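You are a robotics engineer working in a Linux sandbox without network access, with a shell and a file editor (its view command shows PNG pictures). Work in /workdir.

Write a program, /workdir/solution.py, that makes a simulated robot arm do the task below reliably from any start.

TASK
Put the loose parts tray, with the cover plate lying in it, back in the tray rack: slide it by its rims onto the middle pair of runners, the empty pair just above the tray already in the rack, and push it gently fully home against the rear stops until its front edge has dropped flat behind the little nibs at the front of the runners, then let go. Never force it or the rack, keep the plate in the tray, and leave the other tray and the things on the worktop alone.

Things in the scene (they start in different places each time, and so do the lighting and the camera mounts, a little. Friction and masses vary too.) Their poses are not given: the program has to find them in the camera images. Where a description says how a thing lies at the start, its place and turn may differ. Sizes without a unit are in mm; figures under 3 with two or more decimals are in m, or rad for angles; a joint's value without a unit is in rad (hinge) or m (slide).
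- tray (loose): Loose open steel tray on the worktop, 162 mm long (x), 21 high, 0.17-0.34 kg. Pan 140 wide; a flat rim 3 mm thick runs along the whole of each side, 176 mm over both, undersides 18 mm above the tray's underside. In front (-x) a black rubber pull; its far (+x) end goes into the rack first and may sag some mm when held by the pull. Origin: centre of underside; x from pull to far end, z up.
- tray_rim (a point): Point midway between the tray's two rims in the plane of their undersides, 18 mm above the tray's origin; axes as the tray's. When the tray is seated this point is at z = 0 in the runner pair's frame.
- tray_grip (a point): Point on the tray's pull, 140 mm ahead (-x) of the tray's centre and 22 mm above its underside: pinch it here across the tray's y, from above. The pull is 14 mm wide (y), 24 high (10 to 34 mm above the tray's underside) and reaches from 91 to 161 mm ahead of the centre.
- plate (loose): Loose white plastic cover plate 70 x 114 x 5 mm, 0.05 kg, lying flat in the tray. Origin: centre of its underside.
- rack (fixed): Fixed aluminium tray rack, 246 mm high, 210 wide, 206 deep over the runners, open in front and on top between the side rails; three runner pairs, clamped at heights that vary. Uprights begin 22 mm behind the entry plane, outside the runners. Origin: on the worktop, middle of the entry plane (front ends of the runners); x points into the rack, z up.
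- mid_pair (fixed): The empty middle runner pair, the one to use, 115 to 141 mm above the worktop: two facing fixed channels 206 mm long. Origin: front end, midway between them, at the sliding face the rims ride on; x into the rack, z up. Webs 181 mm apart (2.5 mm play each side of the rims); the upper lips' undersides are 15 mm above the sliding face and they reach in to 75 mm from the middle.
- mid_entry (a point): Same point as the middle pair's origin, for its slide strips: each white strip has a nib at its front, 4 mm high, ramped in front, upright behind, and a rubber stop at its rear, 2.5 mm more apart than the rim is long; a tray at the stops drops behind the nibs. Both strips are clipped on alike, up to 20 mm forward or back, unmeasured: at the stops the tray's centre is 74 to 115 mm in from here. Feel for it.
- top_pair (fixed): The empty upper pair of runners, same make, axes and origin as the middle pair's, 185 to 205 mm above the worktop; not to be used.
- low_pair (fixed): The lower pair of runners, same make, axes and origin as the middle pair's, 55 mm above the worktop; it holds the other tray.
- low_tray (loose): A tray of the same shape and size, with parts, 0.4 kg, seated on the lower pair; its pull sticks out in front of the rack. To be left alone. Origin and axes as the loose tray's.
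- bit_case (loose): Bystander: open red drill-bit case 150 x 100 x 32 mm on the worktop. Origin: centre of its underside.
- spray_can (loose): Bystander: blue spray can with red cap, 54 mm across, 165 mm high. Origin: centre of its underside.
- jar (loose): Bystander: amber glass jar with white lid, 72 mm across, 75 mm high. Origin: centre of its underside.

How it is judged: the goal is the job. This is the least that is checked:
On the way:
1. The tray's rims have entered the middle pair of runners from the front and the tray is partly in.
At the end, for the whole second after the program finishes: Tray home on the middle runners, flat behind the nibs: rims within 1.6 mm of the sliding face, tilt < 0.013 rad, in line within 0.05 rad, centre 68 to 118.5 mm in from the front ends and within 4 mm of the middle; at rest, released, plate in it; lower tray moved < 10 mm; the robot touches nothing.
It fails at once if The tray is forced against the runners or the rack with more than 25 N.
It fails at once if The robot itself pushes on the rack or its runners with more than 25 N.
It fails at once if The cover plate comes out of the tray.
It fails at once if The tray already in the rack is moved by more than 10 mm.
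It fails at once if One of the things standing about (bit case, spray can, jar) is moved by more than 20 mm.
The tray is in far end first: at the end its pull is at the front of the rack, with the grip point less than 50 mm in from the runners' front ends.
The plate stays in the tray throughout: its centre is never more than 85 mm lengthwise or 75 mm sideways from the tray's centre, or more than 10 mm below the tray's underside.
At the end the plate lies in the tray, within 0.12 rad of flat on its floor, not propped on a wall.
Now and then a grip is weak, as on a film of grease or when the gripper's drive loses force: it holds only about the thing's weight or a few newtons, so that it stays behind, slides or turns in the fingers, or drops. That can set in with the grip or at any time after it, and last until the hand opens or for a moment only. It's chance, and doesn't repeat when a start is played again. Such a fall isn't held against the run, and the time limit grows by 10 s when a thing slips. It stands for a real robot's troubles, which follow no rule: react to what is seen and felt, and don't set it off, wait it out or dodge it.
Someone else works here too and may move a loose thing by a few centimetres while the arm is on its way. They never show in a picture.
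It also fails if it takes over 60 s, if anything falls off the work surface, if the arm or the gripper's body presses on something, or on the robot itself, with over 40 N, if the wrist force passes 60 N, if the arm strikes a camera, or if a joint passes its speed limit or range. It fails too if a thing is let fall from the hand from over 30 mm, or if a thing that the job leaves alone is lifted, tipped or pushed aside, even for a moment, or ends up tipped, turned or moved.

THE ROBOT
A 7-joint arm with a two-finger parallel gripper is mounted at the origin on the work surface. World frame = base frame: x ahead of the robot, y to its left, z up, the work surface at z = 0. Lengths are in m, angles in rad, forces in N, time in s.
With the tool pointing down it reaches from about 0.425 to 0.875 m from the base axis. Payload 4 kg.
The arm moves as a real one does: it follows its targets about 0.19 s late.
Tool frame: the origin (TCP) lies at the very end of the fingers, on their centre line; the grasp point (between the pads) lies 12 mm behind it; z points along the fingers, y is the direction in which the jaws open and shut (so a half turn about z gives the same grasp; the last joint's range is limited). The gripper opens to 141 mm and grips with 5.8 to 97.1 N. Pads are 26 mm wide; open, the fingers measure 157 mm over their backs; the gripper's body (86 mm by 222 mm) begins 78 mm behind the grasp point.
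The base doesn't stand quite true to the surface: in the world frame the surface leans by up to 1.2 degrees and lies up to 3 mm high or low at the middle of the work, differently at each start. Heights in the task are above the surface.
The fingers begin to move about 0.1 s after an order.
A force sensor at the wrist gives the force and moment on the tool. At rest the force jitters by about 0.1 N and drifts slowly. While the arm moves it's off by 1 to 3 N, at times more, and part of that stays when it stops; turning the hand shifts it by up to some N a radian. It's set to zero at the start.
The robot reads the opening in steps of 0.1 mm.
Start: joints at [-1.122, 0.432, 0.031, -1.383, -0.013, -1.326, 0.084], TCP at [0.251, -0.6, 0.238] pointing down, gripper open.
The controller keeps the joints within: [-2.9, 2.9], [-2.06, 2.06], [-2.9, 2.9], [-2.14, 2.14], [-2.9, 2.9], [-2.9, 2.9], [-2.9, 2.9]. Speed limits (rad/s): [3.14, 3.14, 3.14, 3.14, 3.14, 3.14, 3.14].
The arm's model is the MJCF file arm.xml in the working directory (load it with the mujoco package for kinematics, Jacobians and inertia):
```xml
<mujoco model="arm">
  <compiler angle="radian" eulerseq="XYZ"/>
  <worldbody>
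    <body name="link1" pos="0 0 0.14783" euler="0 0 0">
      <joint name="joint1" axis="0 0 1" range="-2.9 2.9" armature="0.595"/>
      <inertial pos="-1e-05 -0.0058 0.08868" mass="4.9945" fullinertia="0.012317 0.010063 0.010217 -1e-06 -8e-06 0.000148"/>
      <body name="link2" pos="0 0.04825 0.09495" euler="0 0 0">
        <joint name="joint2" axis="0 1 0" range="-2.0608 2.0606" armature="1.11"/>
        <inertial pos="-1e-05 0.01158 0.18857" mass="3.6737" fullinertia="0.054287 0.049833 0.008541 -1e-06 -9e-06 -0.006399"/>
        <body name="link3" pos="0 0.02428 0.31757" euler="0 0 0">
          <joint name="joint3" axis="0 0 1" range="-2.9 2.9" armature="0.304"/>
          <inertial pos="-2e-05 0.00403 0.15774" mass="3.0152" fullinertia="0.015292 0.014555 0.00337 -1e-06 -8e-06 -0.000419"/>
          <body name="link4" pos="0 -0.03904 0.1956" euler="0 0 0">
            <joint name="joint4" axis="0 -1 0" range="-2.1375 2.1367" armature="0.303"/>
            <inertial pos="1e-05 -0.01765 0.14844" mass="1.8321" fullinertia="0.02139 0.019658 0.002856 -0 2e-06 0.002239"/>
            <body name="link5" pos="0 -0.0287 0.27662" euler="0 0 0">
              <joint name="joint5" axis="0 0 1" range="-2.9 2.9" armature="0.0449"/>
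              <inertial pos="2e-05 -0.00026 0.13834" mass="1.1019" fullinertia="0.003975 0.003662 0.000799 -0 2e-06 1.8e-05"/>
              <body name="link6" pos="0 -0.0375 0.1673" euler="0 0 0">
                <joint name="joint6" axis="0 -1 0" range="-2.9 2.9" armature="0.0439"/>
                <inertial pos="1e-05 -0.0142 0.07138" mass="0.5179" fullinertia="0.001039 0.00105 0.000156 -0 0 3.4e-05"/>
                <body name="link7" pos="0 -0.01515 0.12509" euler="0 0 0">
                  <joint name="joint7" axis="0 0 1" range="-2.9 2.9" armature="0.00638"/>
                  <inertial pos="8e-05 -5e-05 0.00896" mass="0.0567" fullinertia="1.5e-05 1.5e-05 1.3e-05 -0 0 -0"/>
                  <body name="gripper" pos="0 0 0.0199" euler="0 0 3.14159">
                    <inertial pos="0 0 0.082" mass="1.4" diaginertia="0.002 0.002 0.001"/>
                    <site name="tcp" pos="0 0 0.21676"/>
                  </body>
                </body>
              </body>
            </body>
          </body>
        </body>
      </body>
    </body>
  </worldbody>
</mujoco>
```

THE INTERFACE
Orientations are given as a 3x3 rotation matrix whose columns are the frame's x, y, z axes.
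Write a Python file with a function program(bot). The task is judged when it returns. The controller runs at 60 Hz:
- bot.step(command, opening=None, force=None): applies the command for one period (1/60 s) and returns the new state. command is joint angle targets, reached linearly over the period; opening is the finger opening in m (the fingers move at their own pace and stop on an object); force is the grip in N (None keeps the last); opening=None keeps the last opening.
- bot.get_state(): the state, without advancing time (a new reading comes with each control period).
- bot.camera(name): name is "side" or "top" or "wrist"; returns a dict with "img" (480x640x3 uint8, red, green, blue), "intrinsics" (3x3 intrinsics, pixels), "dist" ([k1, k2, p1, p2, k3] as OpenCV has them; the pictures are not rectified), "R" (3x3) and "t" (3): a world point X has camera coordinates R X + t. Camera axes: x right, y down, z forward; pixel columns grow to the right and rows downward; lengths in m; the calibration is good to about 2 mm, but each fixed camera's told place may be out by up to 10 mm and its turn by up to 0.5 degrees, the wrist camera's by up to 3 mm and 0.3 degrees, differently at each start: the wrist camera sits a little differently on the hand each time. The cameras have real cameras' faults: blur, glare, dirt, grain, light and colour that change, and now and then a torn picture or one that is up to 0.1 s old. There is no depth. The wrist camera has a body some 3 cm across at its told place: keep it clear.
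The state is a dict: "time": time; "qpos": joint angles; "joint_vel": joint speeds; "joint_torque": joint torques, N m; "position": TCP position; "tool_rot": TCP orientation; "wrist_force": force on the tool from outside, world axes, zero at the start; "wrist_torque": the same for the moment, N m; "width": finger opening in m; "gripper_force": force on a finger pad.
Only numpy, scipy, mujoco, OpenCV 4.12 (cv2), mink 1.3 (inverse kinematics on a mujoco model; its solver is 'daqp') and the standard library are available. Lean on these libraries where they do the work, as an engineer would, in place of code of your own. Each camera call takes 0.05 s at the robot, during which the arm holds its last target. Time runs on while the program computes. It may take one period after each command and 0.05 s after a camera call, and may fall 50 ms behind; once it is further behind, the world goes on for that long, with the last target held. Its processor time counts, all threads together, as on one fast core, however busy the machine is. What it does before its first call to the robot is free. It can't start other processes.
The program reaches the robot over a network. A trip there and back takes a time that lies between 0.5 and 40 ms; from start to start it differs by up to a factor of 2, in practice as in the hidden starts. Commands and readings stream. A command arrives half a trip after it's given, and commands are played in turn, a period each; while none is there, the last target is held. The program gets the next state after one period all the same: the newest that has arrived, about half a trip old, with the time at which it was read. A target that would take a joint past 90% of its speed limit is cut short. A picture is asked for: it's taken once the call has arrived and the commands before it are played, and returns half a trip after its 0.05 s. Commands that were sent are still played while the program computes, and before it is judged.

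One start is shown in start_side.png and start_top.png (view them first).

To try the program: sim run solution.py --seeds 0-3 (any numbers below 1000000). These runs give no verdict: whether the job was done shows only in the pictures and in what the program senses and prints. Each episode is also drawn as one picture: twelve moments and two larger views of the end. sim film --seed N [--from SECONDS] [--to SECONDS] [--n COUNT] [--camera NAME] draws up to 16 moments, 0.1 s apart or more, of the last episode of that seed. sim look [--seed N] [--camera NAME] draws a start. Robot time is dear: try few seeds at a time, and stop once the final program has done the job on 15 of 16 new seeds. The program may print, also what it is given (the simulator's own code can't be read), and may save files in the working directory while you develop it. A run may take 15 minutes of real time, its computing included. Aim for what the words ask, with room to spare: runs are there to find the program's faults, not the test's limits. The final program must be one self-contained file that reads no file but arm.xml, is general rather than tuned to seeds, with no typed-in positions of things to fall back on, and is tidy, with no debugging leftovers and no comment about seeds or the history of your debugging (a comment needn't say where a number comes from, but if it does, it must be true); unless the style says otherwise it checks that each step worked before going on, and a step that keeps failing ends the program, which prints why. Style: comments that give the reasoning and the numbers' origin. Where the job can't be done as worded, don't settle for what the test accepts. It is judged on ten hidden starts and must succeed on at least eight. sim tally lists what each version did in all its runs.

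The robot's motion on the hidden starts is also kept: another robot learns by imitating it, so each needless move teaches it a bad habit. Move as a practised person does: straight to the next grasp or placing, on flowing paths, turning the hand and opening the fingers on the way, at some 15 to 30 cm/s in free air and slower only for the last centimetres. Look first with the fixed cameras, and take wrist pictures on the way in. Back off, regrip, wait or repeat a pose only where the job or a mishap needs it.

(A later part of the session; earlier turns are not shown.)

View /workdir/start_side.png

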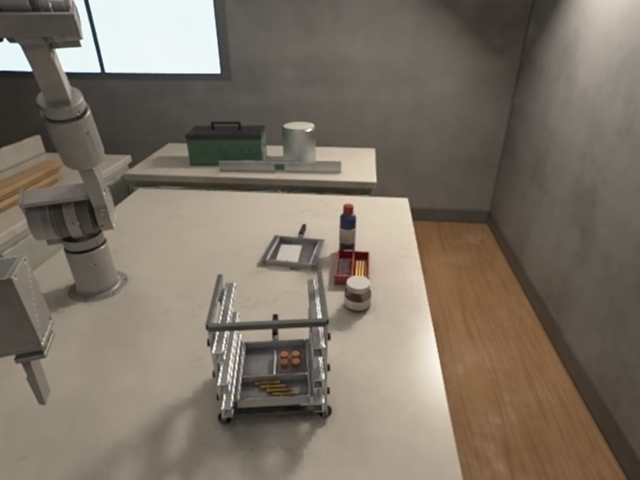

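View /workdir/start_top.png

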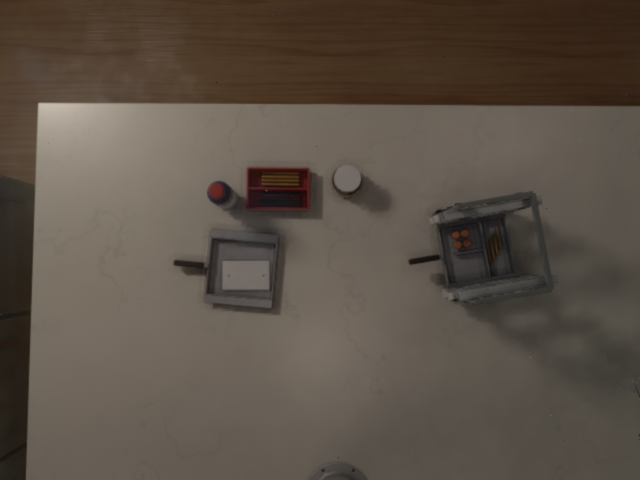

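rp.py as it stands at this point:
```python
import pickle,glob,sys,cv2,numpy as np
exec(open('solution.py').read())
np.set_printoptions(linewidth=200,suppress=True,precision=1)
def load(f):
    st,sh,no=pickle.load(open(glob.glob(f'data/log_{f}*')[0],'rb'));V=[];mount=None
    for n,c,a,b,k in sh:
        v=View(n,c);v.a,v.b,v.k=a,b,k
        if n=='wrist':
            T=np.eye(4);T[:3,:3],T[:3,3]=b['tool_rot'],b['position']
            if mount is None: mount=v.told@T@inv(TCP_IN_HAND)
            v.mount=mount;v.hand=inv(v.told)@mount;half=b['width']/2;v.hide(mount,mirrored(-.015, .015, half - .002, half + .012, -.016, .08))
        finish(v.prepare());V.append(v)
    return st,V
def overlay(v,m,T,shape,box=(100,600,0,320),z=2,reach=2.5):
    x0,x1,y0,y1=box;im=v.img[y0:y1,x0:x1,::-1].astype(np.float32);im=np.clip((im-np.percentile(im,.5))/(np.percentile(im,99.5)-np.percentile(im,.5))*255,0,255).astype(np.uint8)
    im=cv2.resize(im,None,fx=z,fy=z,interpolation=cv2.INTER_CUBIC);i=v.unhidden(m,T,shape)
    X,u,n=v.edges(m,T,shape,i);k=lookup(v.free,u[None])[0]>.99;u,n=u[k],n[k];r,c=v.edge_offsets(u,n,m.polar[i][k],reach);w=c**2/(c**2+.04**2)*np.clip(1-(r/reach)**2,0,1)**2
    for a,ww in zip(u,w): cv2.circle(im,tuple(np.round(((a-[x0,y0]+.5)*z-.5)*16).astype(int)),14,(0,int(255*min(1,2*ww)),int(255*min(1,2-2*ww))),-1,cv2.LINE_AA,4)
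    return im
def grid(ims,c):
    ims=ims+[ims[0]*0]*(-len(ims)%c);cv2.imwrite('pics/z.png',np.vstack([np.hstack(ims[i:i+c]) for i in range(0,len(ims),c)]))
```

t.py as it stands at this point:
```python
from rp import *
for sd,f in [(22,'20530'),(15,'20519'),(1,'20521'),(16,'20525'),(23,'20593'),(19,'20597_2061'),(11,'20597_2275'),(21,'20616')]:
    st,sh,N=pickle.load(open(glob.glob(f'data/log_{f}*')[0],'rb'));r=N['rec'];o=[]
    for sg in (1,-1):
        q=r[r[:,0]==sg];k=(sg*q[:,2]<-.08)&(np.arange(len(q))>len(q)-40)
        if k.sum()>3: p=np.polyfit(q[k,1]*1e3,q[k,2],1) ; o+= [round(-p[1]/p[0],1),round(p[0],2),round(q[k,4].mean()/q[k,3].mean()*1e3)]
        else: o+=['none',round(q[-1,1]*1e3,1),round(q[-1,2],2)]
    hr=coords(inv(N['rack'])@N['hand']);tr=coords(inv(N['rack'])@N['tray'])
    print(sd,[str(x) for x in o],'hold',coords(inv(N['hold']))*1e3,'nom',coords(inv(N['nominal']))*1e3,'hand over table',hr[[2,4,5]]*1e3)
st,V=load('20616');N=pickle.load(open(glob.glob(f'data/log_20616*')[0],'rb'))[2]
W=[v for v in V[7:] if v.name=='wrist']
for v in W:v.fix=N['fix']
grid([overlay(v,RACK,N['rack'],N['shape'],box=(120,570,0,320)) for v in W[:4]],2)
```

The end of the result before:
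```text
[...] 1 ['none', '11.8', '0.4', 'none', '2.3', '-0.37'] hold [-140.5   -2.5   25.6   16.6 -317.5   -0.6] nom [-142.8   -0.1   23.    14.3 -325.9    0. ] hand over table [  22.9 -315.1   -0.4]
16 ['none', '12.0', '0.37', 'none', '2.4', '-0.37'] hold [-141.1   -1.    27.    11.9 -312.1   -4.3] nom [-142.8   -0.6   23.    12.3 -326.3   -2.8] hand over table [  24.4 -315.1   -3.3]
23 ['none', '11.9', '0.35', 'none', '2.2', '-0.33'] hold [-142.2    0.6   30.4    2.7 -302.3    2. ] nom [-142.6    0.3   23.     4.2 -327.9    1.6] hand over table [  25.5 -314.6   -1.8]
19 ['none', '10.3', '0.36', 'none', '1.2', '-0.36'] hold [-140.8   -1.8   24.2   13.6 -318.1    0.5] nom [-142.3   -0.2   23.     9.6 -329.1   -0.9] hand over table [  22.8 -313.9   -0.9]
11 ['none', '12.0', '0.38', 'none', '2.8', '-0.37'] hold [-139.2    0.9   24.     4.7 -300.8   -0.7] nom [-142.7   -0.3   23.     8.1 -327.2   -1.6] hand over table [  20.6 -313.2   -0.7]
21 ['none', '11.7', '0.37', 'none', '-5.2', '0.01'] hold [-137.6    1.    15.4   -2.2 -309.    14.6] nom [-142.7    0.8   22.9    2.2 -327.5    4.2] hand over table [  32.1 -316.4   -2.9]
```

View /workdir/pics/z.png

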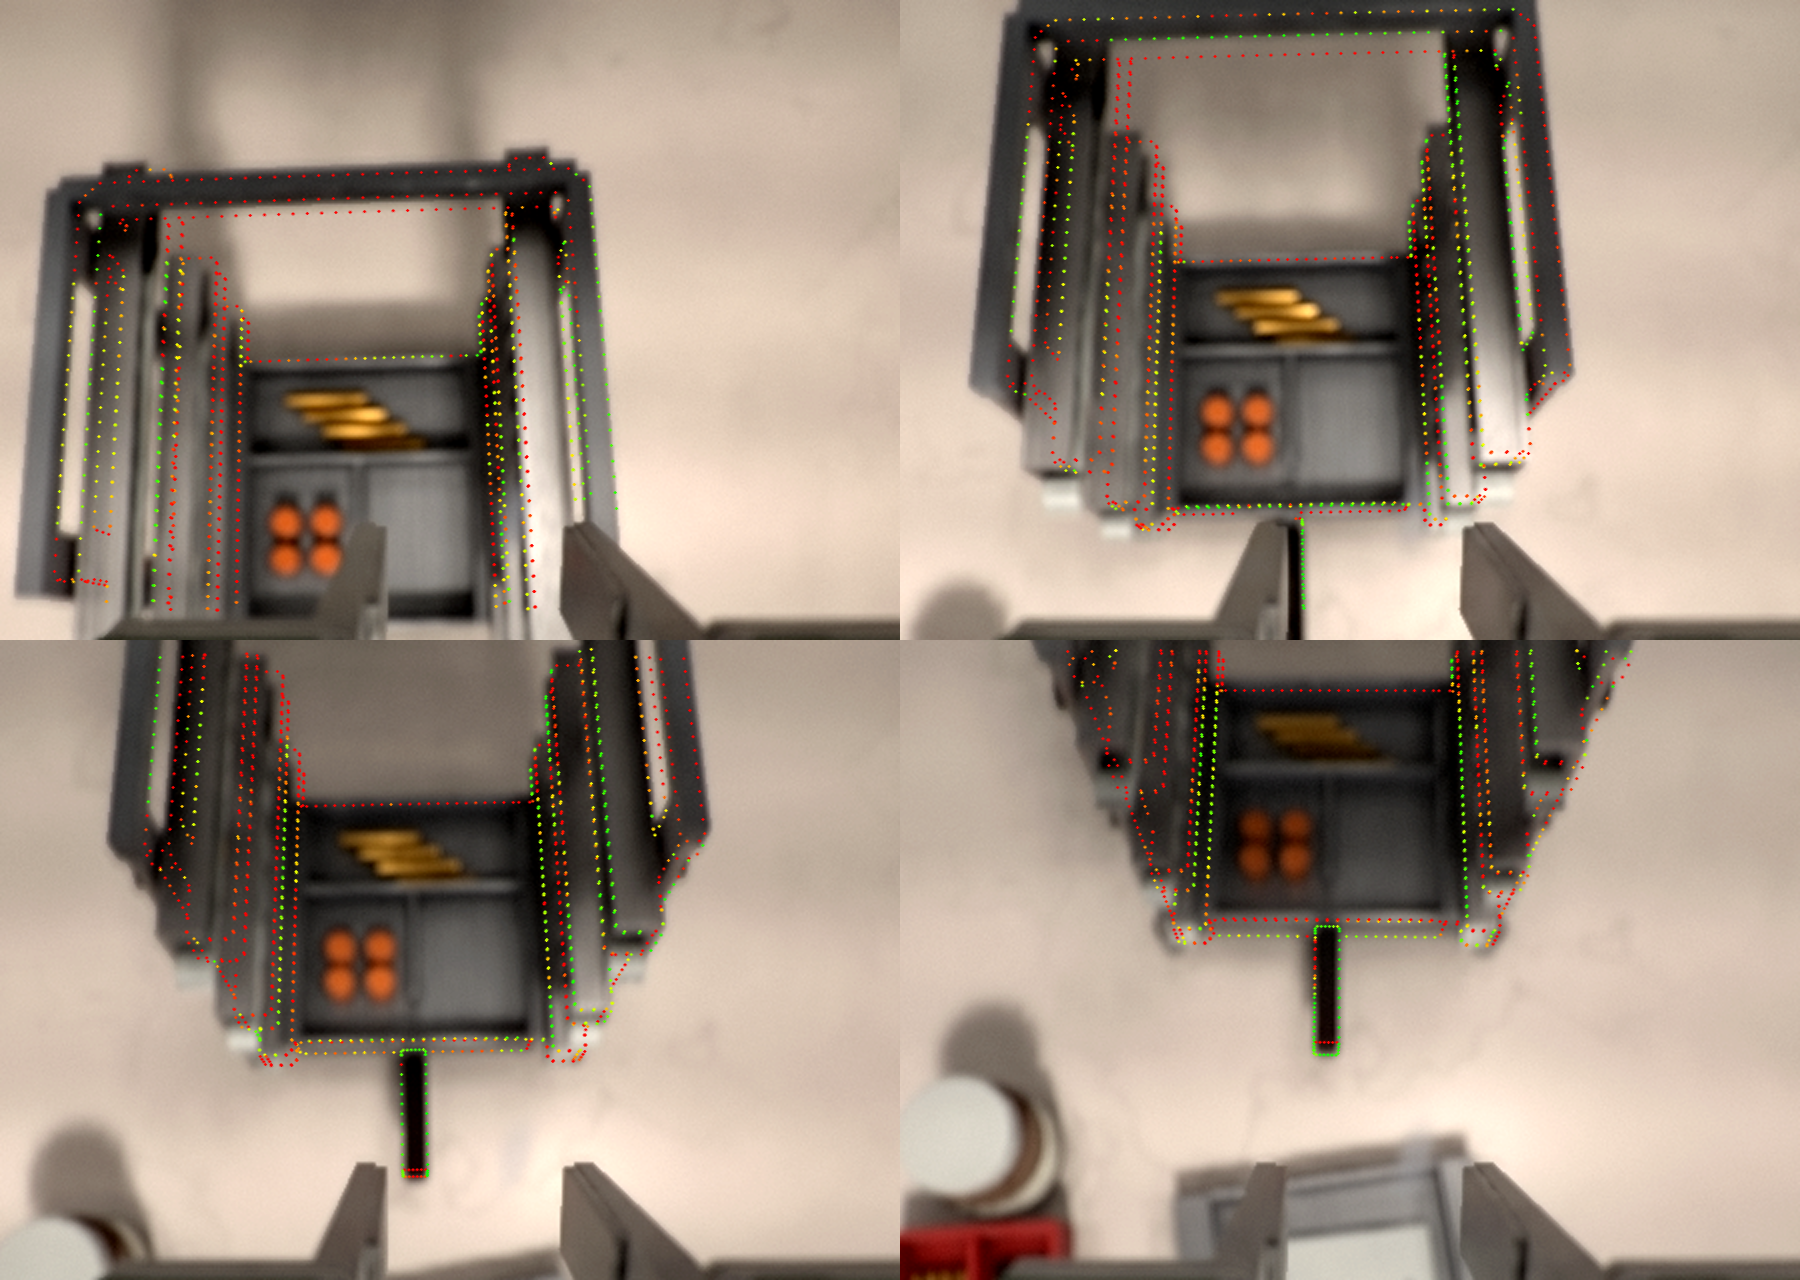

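```bash
cd /workdir && cat > t.py <<'EOF'
from rp import *
for sd,f,seat in [(22,'20530',1.0),(15,'20519',-5.4),(1,'20521',-1),(16,'20525',-1.8),(23,'20593',-3.6),(19,'20597_2061',-2.9),(11,'20597_2275',-3)]:
    st,sh,N=pickle.load(open(glob.glob(f'data/log_{f}*')[0],'rb'));r=N['rec']
    up,dn=r[r[:,0]==1][-1,1]*1e3,r[r[:,0]==-1][-1,1]*1e3
    P=[HALF,0,0];G=grip_pose();far=lambda h:moved(G@h,P)[2]*1e3
    true=far(N['hold'])+8-(up+dn)/2
    kin=inv(N['hand'])@N['rack']@pose(*coords(inv(N['rack'])@N['tray'])[:2],0,coords(inv(N['rack'])@N['tray'])[3])
    zt=coords(inv(N['hold']))[2]*1e3+seat+1.4
    print(sd,'up/dn %.1f %.1f'%(up,dn),'far true %.1f  err vision %.1f  kin %.1f nominal %.1f'%(true,far(N['hold'])-true,far(kin)-true,far(N['nominal'])-true),'| z true %.1f err vision %.1f kin %.1f'%(zt,coords(inv(N['hold']))[2]*1e3-zt,coords(inv(kin))[2]*1e3-zt), 'fix',N['fix'][3:]*1e3)
EOF
OPENBLAS_NUM_THREADS=1 python t.py
cat > r.py <<'EOF'
from rp import *
def scene(f):
    st,V=load(f)
    def med(a):
        v,b,c=a;v.img=np.maximum(np.minimum(v.img,b.img),np.minimum(np.maximum(v.img,b.img),c.img));return v
    S=Scene(med(V[1:4]),med(V[4:7]));print('  top',coords(S.rack)*1e3)
    finish(S.measure_heights());print('  fixed',coords(S.rack)*1e3,S.shape*1e3)
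    W=[v for v in V[7:] if v.name=='wrist' and not v.is_torn()][:4]
    return S,W
if __name__=='__main__':
  for f in sys.argv[1:]:
    print(f);S,W=scene(f);t=time.process_time()
    try: finish(S.measure_rack(W))
    except GiveUp as e: print(e)
    print('  final',coords(S.rack)*1e3,round(time.process_time()-t,2))
EOF
OPENBLAS_NUM_THREADS=1 python r.py $(ls data | grep -E 'log_(199|20)' | sed 's/log_//; s/.pkl//')
```

```text
22 up/dn 5.3 0.9 far true -3.8  err vision -4.9  kin 2.0 nominal -0.5 | z true 26.3 err vision -2.4 kin -1.8 fix [  7.1   3.7 -11.7]
15 up/dn 8.0 5.9 far true 0.7  err vision -1.0  kin 3.0 nominal -3.1 | z true 18.9 err vision 4.0 kin 0.6 fix [-1.1 -1.9 -8.3]
1 up/dn 11.8 2.3 far true -2.3  err vision -1.0  kin 2.3 nominal -0.3 | z true 26.0 err vision -0.4 kin -3.1 fix [ -0.3  -1.5 -14.2]
16 up/dn 12.0 2.4 far true -2.8  err vision -0.8  kin 1.1 nominal 0.0 | z true 26.6 err vision 0.4 kin -2.2 fix [  0.1   1.5 -11.6]
23 up/dn 11.9 2.2 far true -3.8  err vision -1.0  kin 1.2 nominal 0.8 | z true 28.2 err vision 2.2 kin -2.7 fix [ 1.7 -2.  -4.5]
19 up/dn 10.3 1.2 far true 0.2  err vision -2.3  kin 0.1 nominal -3.5 | z true 22.7 err vision 1.5 kin 0.1 fix [ 2.9 -0.1 -9.4]
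11 up/dn 12.0 2.8 far true 2.5  err vision -0.6  kin 0.1 nominal -5.4 | z true 22.4 err vision 1.6 kin -1.8 fix [ 1.   0.7 -7.7]
19903_12401
  top [  606.   -137.7     0.  -1356.3     0.      0. ]
  fixed [  609.7  -127.9    -5.9 -1363.2    -6.6    18.2] [123.4 193.1  92.3  -0.6]
RACK 0.56 4 [  603.1  -124.6   104.1 -1363.9     4.2    19. ] [122.9 192.7  95.7  -0.2] [  1.7  -2.5 -12.9]
  final [  604.9  -123.7    -0.8 -1363.9     4.2    19. ] 0.67
19907_12399
  top [  563.8  -152.5     0.  -1553.5     0.      0. ]
  fixed [  562.8  -153.8    -5.7 -1549.2     4.2   -13.9] [134.7 201.7  93.   -0.5]
RACK 0.52 4 [  570.4  -169.1   120.9 -1547.      3.5   -16.6] [135.6 201.7  93.5  -0.4] [  1.   -1.2 -13.3]
  final [  568.5  -168.7     3.3 -1547.      3.5   -16.6] 1.15
19910_12400
  top [  431.9  -251.9     0.  -1745.3     0.      0. ]
  fixed [  432.8  -243.3     1.7 -1753.4    18.3     2.6] [129.4 193.5  94.8  -0. ]
RACK 0.55 4 [  426.2  -252.    106.7 -1756.3    19.2     2.5] [129.6 192.9  96.3   0.2] [ 4.3  4.2 -7.6]
  final [  426.8  -249.9    -4.8 -1756.3    19.2     2.5] 1.18
19933_12398
  top [  454.7   -64.8     0.  -1795.3     0.      0. ]
  fixed [  453.4   -62.6     6.5 -1789.3    10.5    -9.3] [136.5 199.8  95.    0.7]
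RACK 0.55 4 [  450.3   -63.2   122.3 -1794.5    12.8    -5. ] [136.9 199.7  96.2   0.1] [  3.5  -6.4 -11.9]
  final [  450.    -61.6     3.4 -1794.5    12.8    -5. ] 1.12
20204_18927
  top [  638.1   -82.1     0.  -1588.1     0.      0. ]
  fixed [  649.4   -79.6     6.  -1586.2    -4.9    -8.1] [126.  205.2  93.    1. ]
RACK 0.52 4 [  643.    -73.9   103.9 -1611.8     2.6   -10.6] [116.  201.2  94.    0.4] [-1.6  2.1 -8.6]
  final [  642.    -73.6     5.9 -1611.8     2.6   -10.6] 0.75
20207_18928
  top [  499.   -213.6     0.  -1658.1     0.      0. ]
  fixed [  505.   -216.5    -1.3 -1660.2    -0.2     3.3] [128.5 198.8  92.8  -0.4]
RACK 0.54 4 [  500.   -216.4   110.7 -1662.8    20.8    -3.2] [132.  202.4  94.7  -0.2] [  3.2  -1.3 -11.9]
  final [  499.8  -214.     -3.3 -1662.8    20.8    -3.2] 0.7
20211_18930
  top [  673.4   -28.4     0.  -1785.3     0.      0. ]
  fixed [  680.4   -32.4    -1.7 -1765.6    -5.9    -7.5] [138.4 204.3  94.2   0.2]
RACK 0.49 4 [  688.    -32.    123.9 -1758.6    -3.9    -8.3] [139.2 204.5  95.9  -0.4] [ 0.3 -0.2 -9.1]
  final [  686.9   -32.3     2.7 -1758.6    -3.9    -8.3] 0.8
20232_18929
  top [  425.4  -211.1     0.  -1762.6     0.      0. ]
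  fixed [  423.2  -207.4    -3.1 -1752.6    13.7    -1.6] [125.7 193.5  93.8   1.3]
RACK 0.55 4 [  422.1  -216.5   105.6 -1763.7    14.2    11.6] [123.  204.2  95.    0.4] [  3.6  -3.  -11.5]
  final [  423.6  -215.2     0.5 -1763.7    14.2    11.6] 0.7
20391_25642
  top [  638.4   -48.2     0.  -1523.5     0.      0. ]
  fixed [  635.4   -47.3     3.3 -1494.7     0.4     1.2] [112.3 189.9  95.4  -1.7]
RACK 0.56 4 [  639.5   -44.1   111.9 -1473.9    -3.3    -5.2] [130.4 188.8  96.    0. ] [  7.2   3.7 -11.7]
  final [  638.9   -44.5    -0.6 -1473.9    -3.3    -5.2] 0.75
20393_25636
  top [  603.1  -117.7     0.  -1396.3     0.      0. ]
  fixed [  597.   -116.2    -0.4 -1411.5     6.2   -13.7] [132.3 207.2  94.6   0.2]
RACK 0.54 4 [  592.3  -118.3   114.  -1414.9    -0.4   -17.1] [128.  204.4  95.5   0.1] [  6.    0.9 -13. ]
  final [  590.5  -118.6     3.9 -1414.9    -0.4   -17.1] 0.62
20396_25639
  top [  643.    -79.2     0.  -1775.3     0.      0. ]
  fixed [  642.7   -75.7    -5.5 -1778.4    17.9     1.6] [118.1 186.5  93.7  -1.8]
RACK 0.53 4 [  646.    -81.3   119.5 -1777.1    19.8    -0.7] [138.2 184.6  95.4  -0.3] [-0.9 -2.  -8. ]
  final [  646.4   -79.     -0.7 -1777.1    19.8    -0.7] 0.63
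20397_25641
  top [  591.8   -18.4     0.  -1728.1     0.      0. ]
  fixed [  583.4   -13.8    -2.7 -1713.9    -6.7    -5.8] [114.7 196.1  93.5   3. ]
RACK 0.53 4 [  587.1   -24.2   102.5 -1712.6    -4.9     3.5] [114.9 192.9  94.8   1.1] [  1.  -11.9  -9.9]
  final [  587.4   -24.7     5.6 -1712.6    -4.9     3.5] 0.61
20519_31944
  top [  643.    -79.2     0.  -1775.3     0.      0. ]
  fixed [  642.7   -75.7    -5.5 -1778.4    17.9     1.6] [118.1 186.5  93.7  -1.8]
RACK 0.52 4 [  646.    -81.4   119.8 -1777.3    19.1    -0.7] [138.4 184.5  95.3  -0.3] [-1.1 -1.9 -8.3]
  final [  646.4   -79.1    -0.7 -1777.3    19.1    -0.7] 0.74
20521_31946
  top [  563.8  -152.5     0.  -1553.5     0.      0. ]
  fixed [  562.8  -153.8    -5.7 -1549.2     4.2   -13.9] [134.7 201.7  93.   -0.5]
RACK 0.52 4 [  570.3  -169.6   120.9 -1547.6     2.5   -17.4] [135.5 201.6  93.7  -0.2] [ -0.3  -1.5 -14.2]
  final [  568.2  -169.4     3.4 -1547.6     2.5   -17.4] 0.62
20525_31947
  top [  437.2   -19.7     0.  -1640.8     0.      0. ]
  fixed [  444.9   -20.1     5.3 -1625.2   -10.      0.1] [118.3 205.   94.   -0.1]
RACK 0.56 4 [  444.3   -10.5   109.  -1629.9    -5.9    -0.5] [120.1 203.7  94.3  -0. ] [  0.1   1.5 -11.6]
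  final [  444.2   -11.1     6.9 -1629.9    -5.9    -0.5] 0.62
20530_31945
  top [  638.4   -48.2     0.  -1523.5     0.      0. ]
  fixed [  635.4   -47.3     3.3 -1494.7     0.4     1.2] [112.3 189.9  95.4  -1.7]
RACK 0.56 4 [  639.5   -44.2   111.9 -1474.     -3.3    -5.2] [130.5 188.8  96.   -0. ] [  7.1   3.7 -11.7]
  final [  638.9   -44.6    -0.5 -1474.     -3.3    -5.2] 0.62
20593_2003
  top [  527.7     1.1     0.  -1765.3     0.      0. ]
  fixed [  526.8    -2.1    -1.4 -1747.9    -9.9     2.9] [126.3 190.8  93.4   1.7]
RACK 0.52 4 [  530.     10.3   114.4 -1742.9    -5.4     6.4] [126.2 191.   95.    0.8] [ 1.7 -2.  -4.5]
  final [  530.6     9.6     6.3 -1742.9    -5.4     6.4] 0.6
20597_2061
  top [  439.8  -190.7     0.  -1570.8     0.      0. ]
  fixed [  442.   -193.3    -3.6 -1559.2     9.7     3.8] [126.9 197.2  93.8   0.9]
RACK 0.55 4 [  434.   -199.7   108.3 -1547.7     9.6    11.1] [129.  197.4  92.6   0.5] [ 2.9 -0.1 -9.4]
  final [  435.2  -198.6    -2.7 -1547.7     9.6    11.1] 0.66
20597_2275
  top [  416.1    -6.8     0.  -1775.3     0.      0. ]
  fixed [  424.6    -8.5     1.4 -1775.2    -8.9     3.3] [125.  187.7  93.7   1.3]
RACK 0.54 4 [  427.4    -2.5   103.5 -1787.1    -3.4     6. ] [124.8 187.6  95.9  -0. ] [ 1.   0.7 -7.7]
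  final [  427.9    -3.     -3.3 -1787.1    -3.4     6. ] 0.66
20616_2664
  top [  511.3   -75.6     0.  -1765.3     0.      0. ]
  fixed [  501.8   -83.1    -9.3 -1767.5    -2.1   -20.1] [120.  202.3  92.5   4. ]
RACK 0.39 4 [  499.2   -89.6    90.5 -1748.6   -12.6   -13.5] [119.1 202.1  92.7   5.1] [ 1.3 -4.3 -3.1]
  final [  497.6   -90.6   -10.5 -1748.6   -12.6   -13.5] 0.64
```

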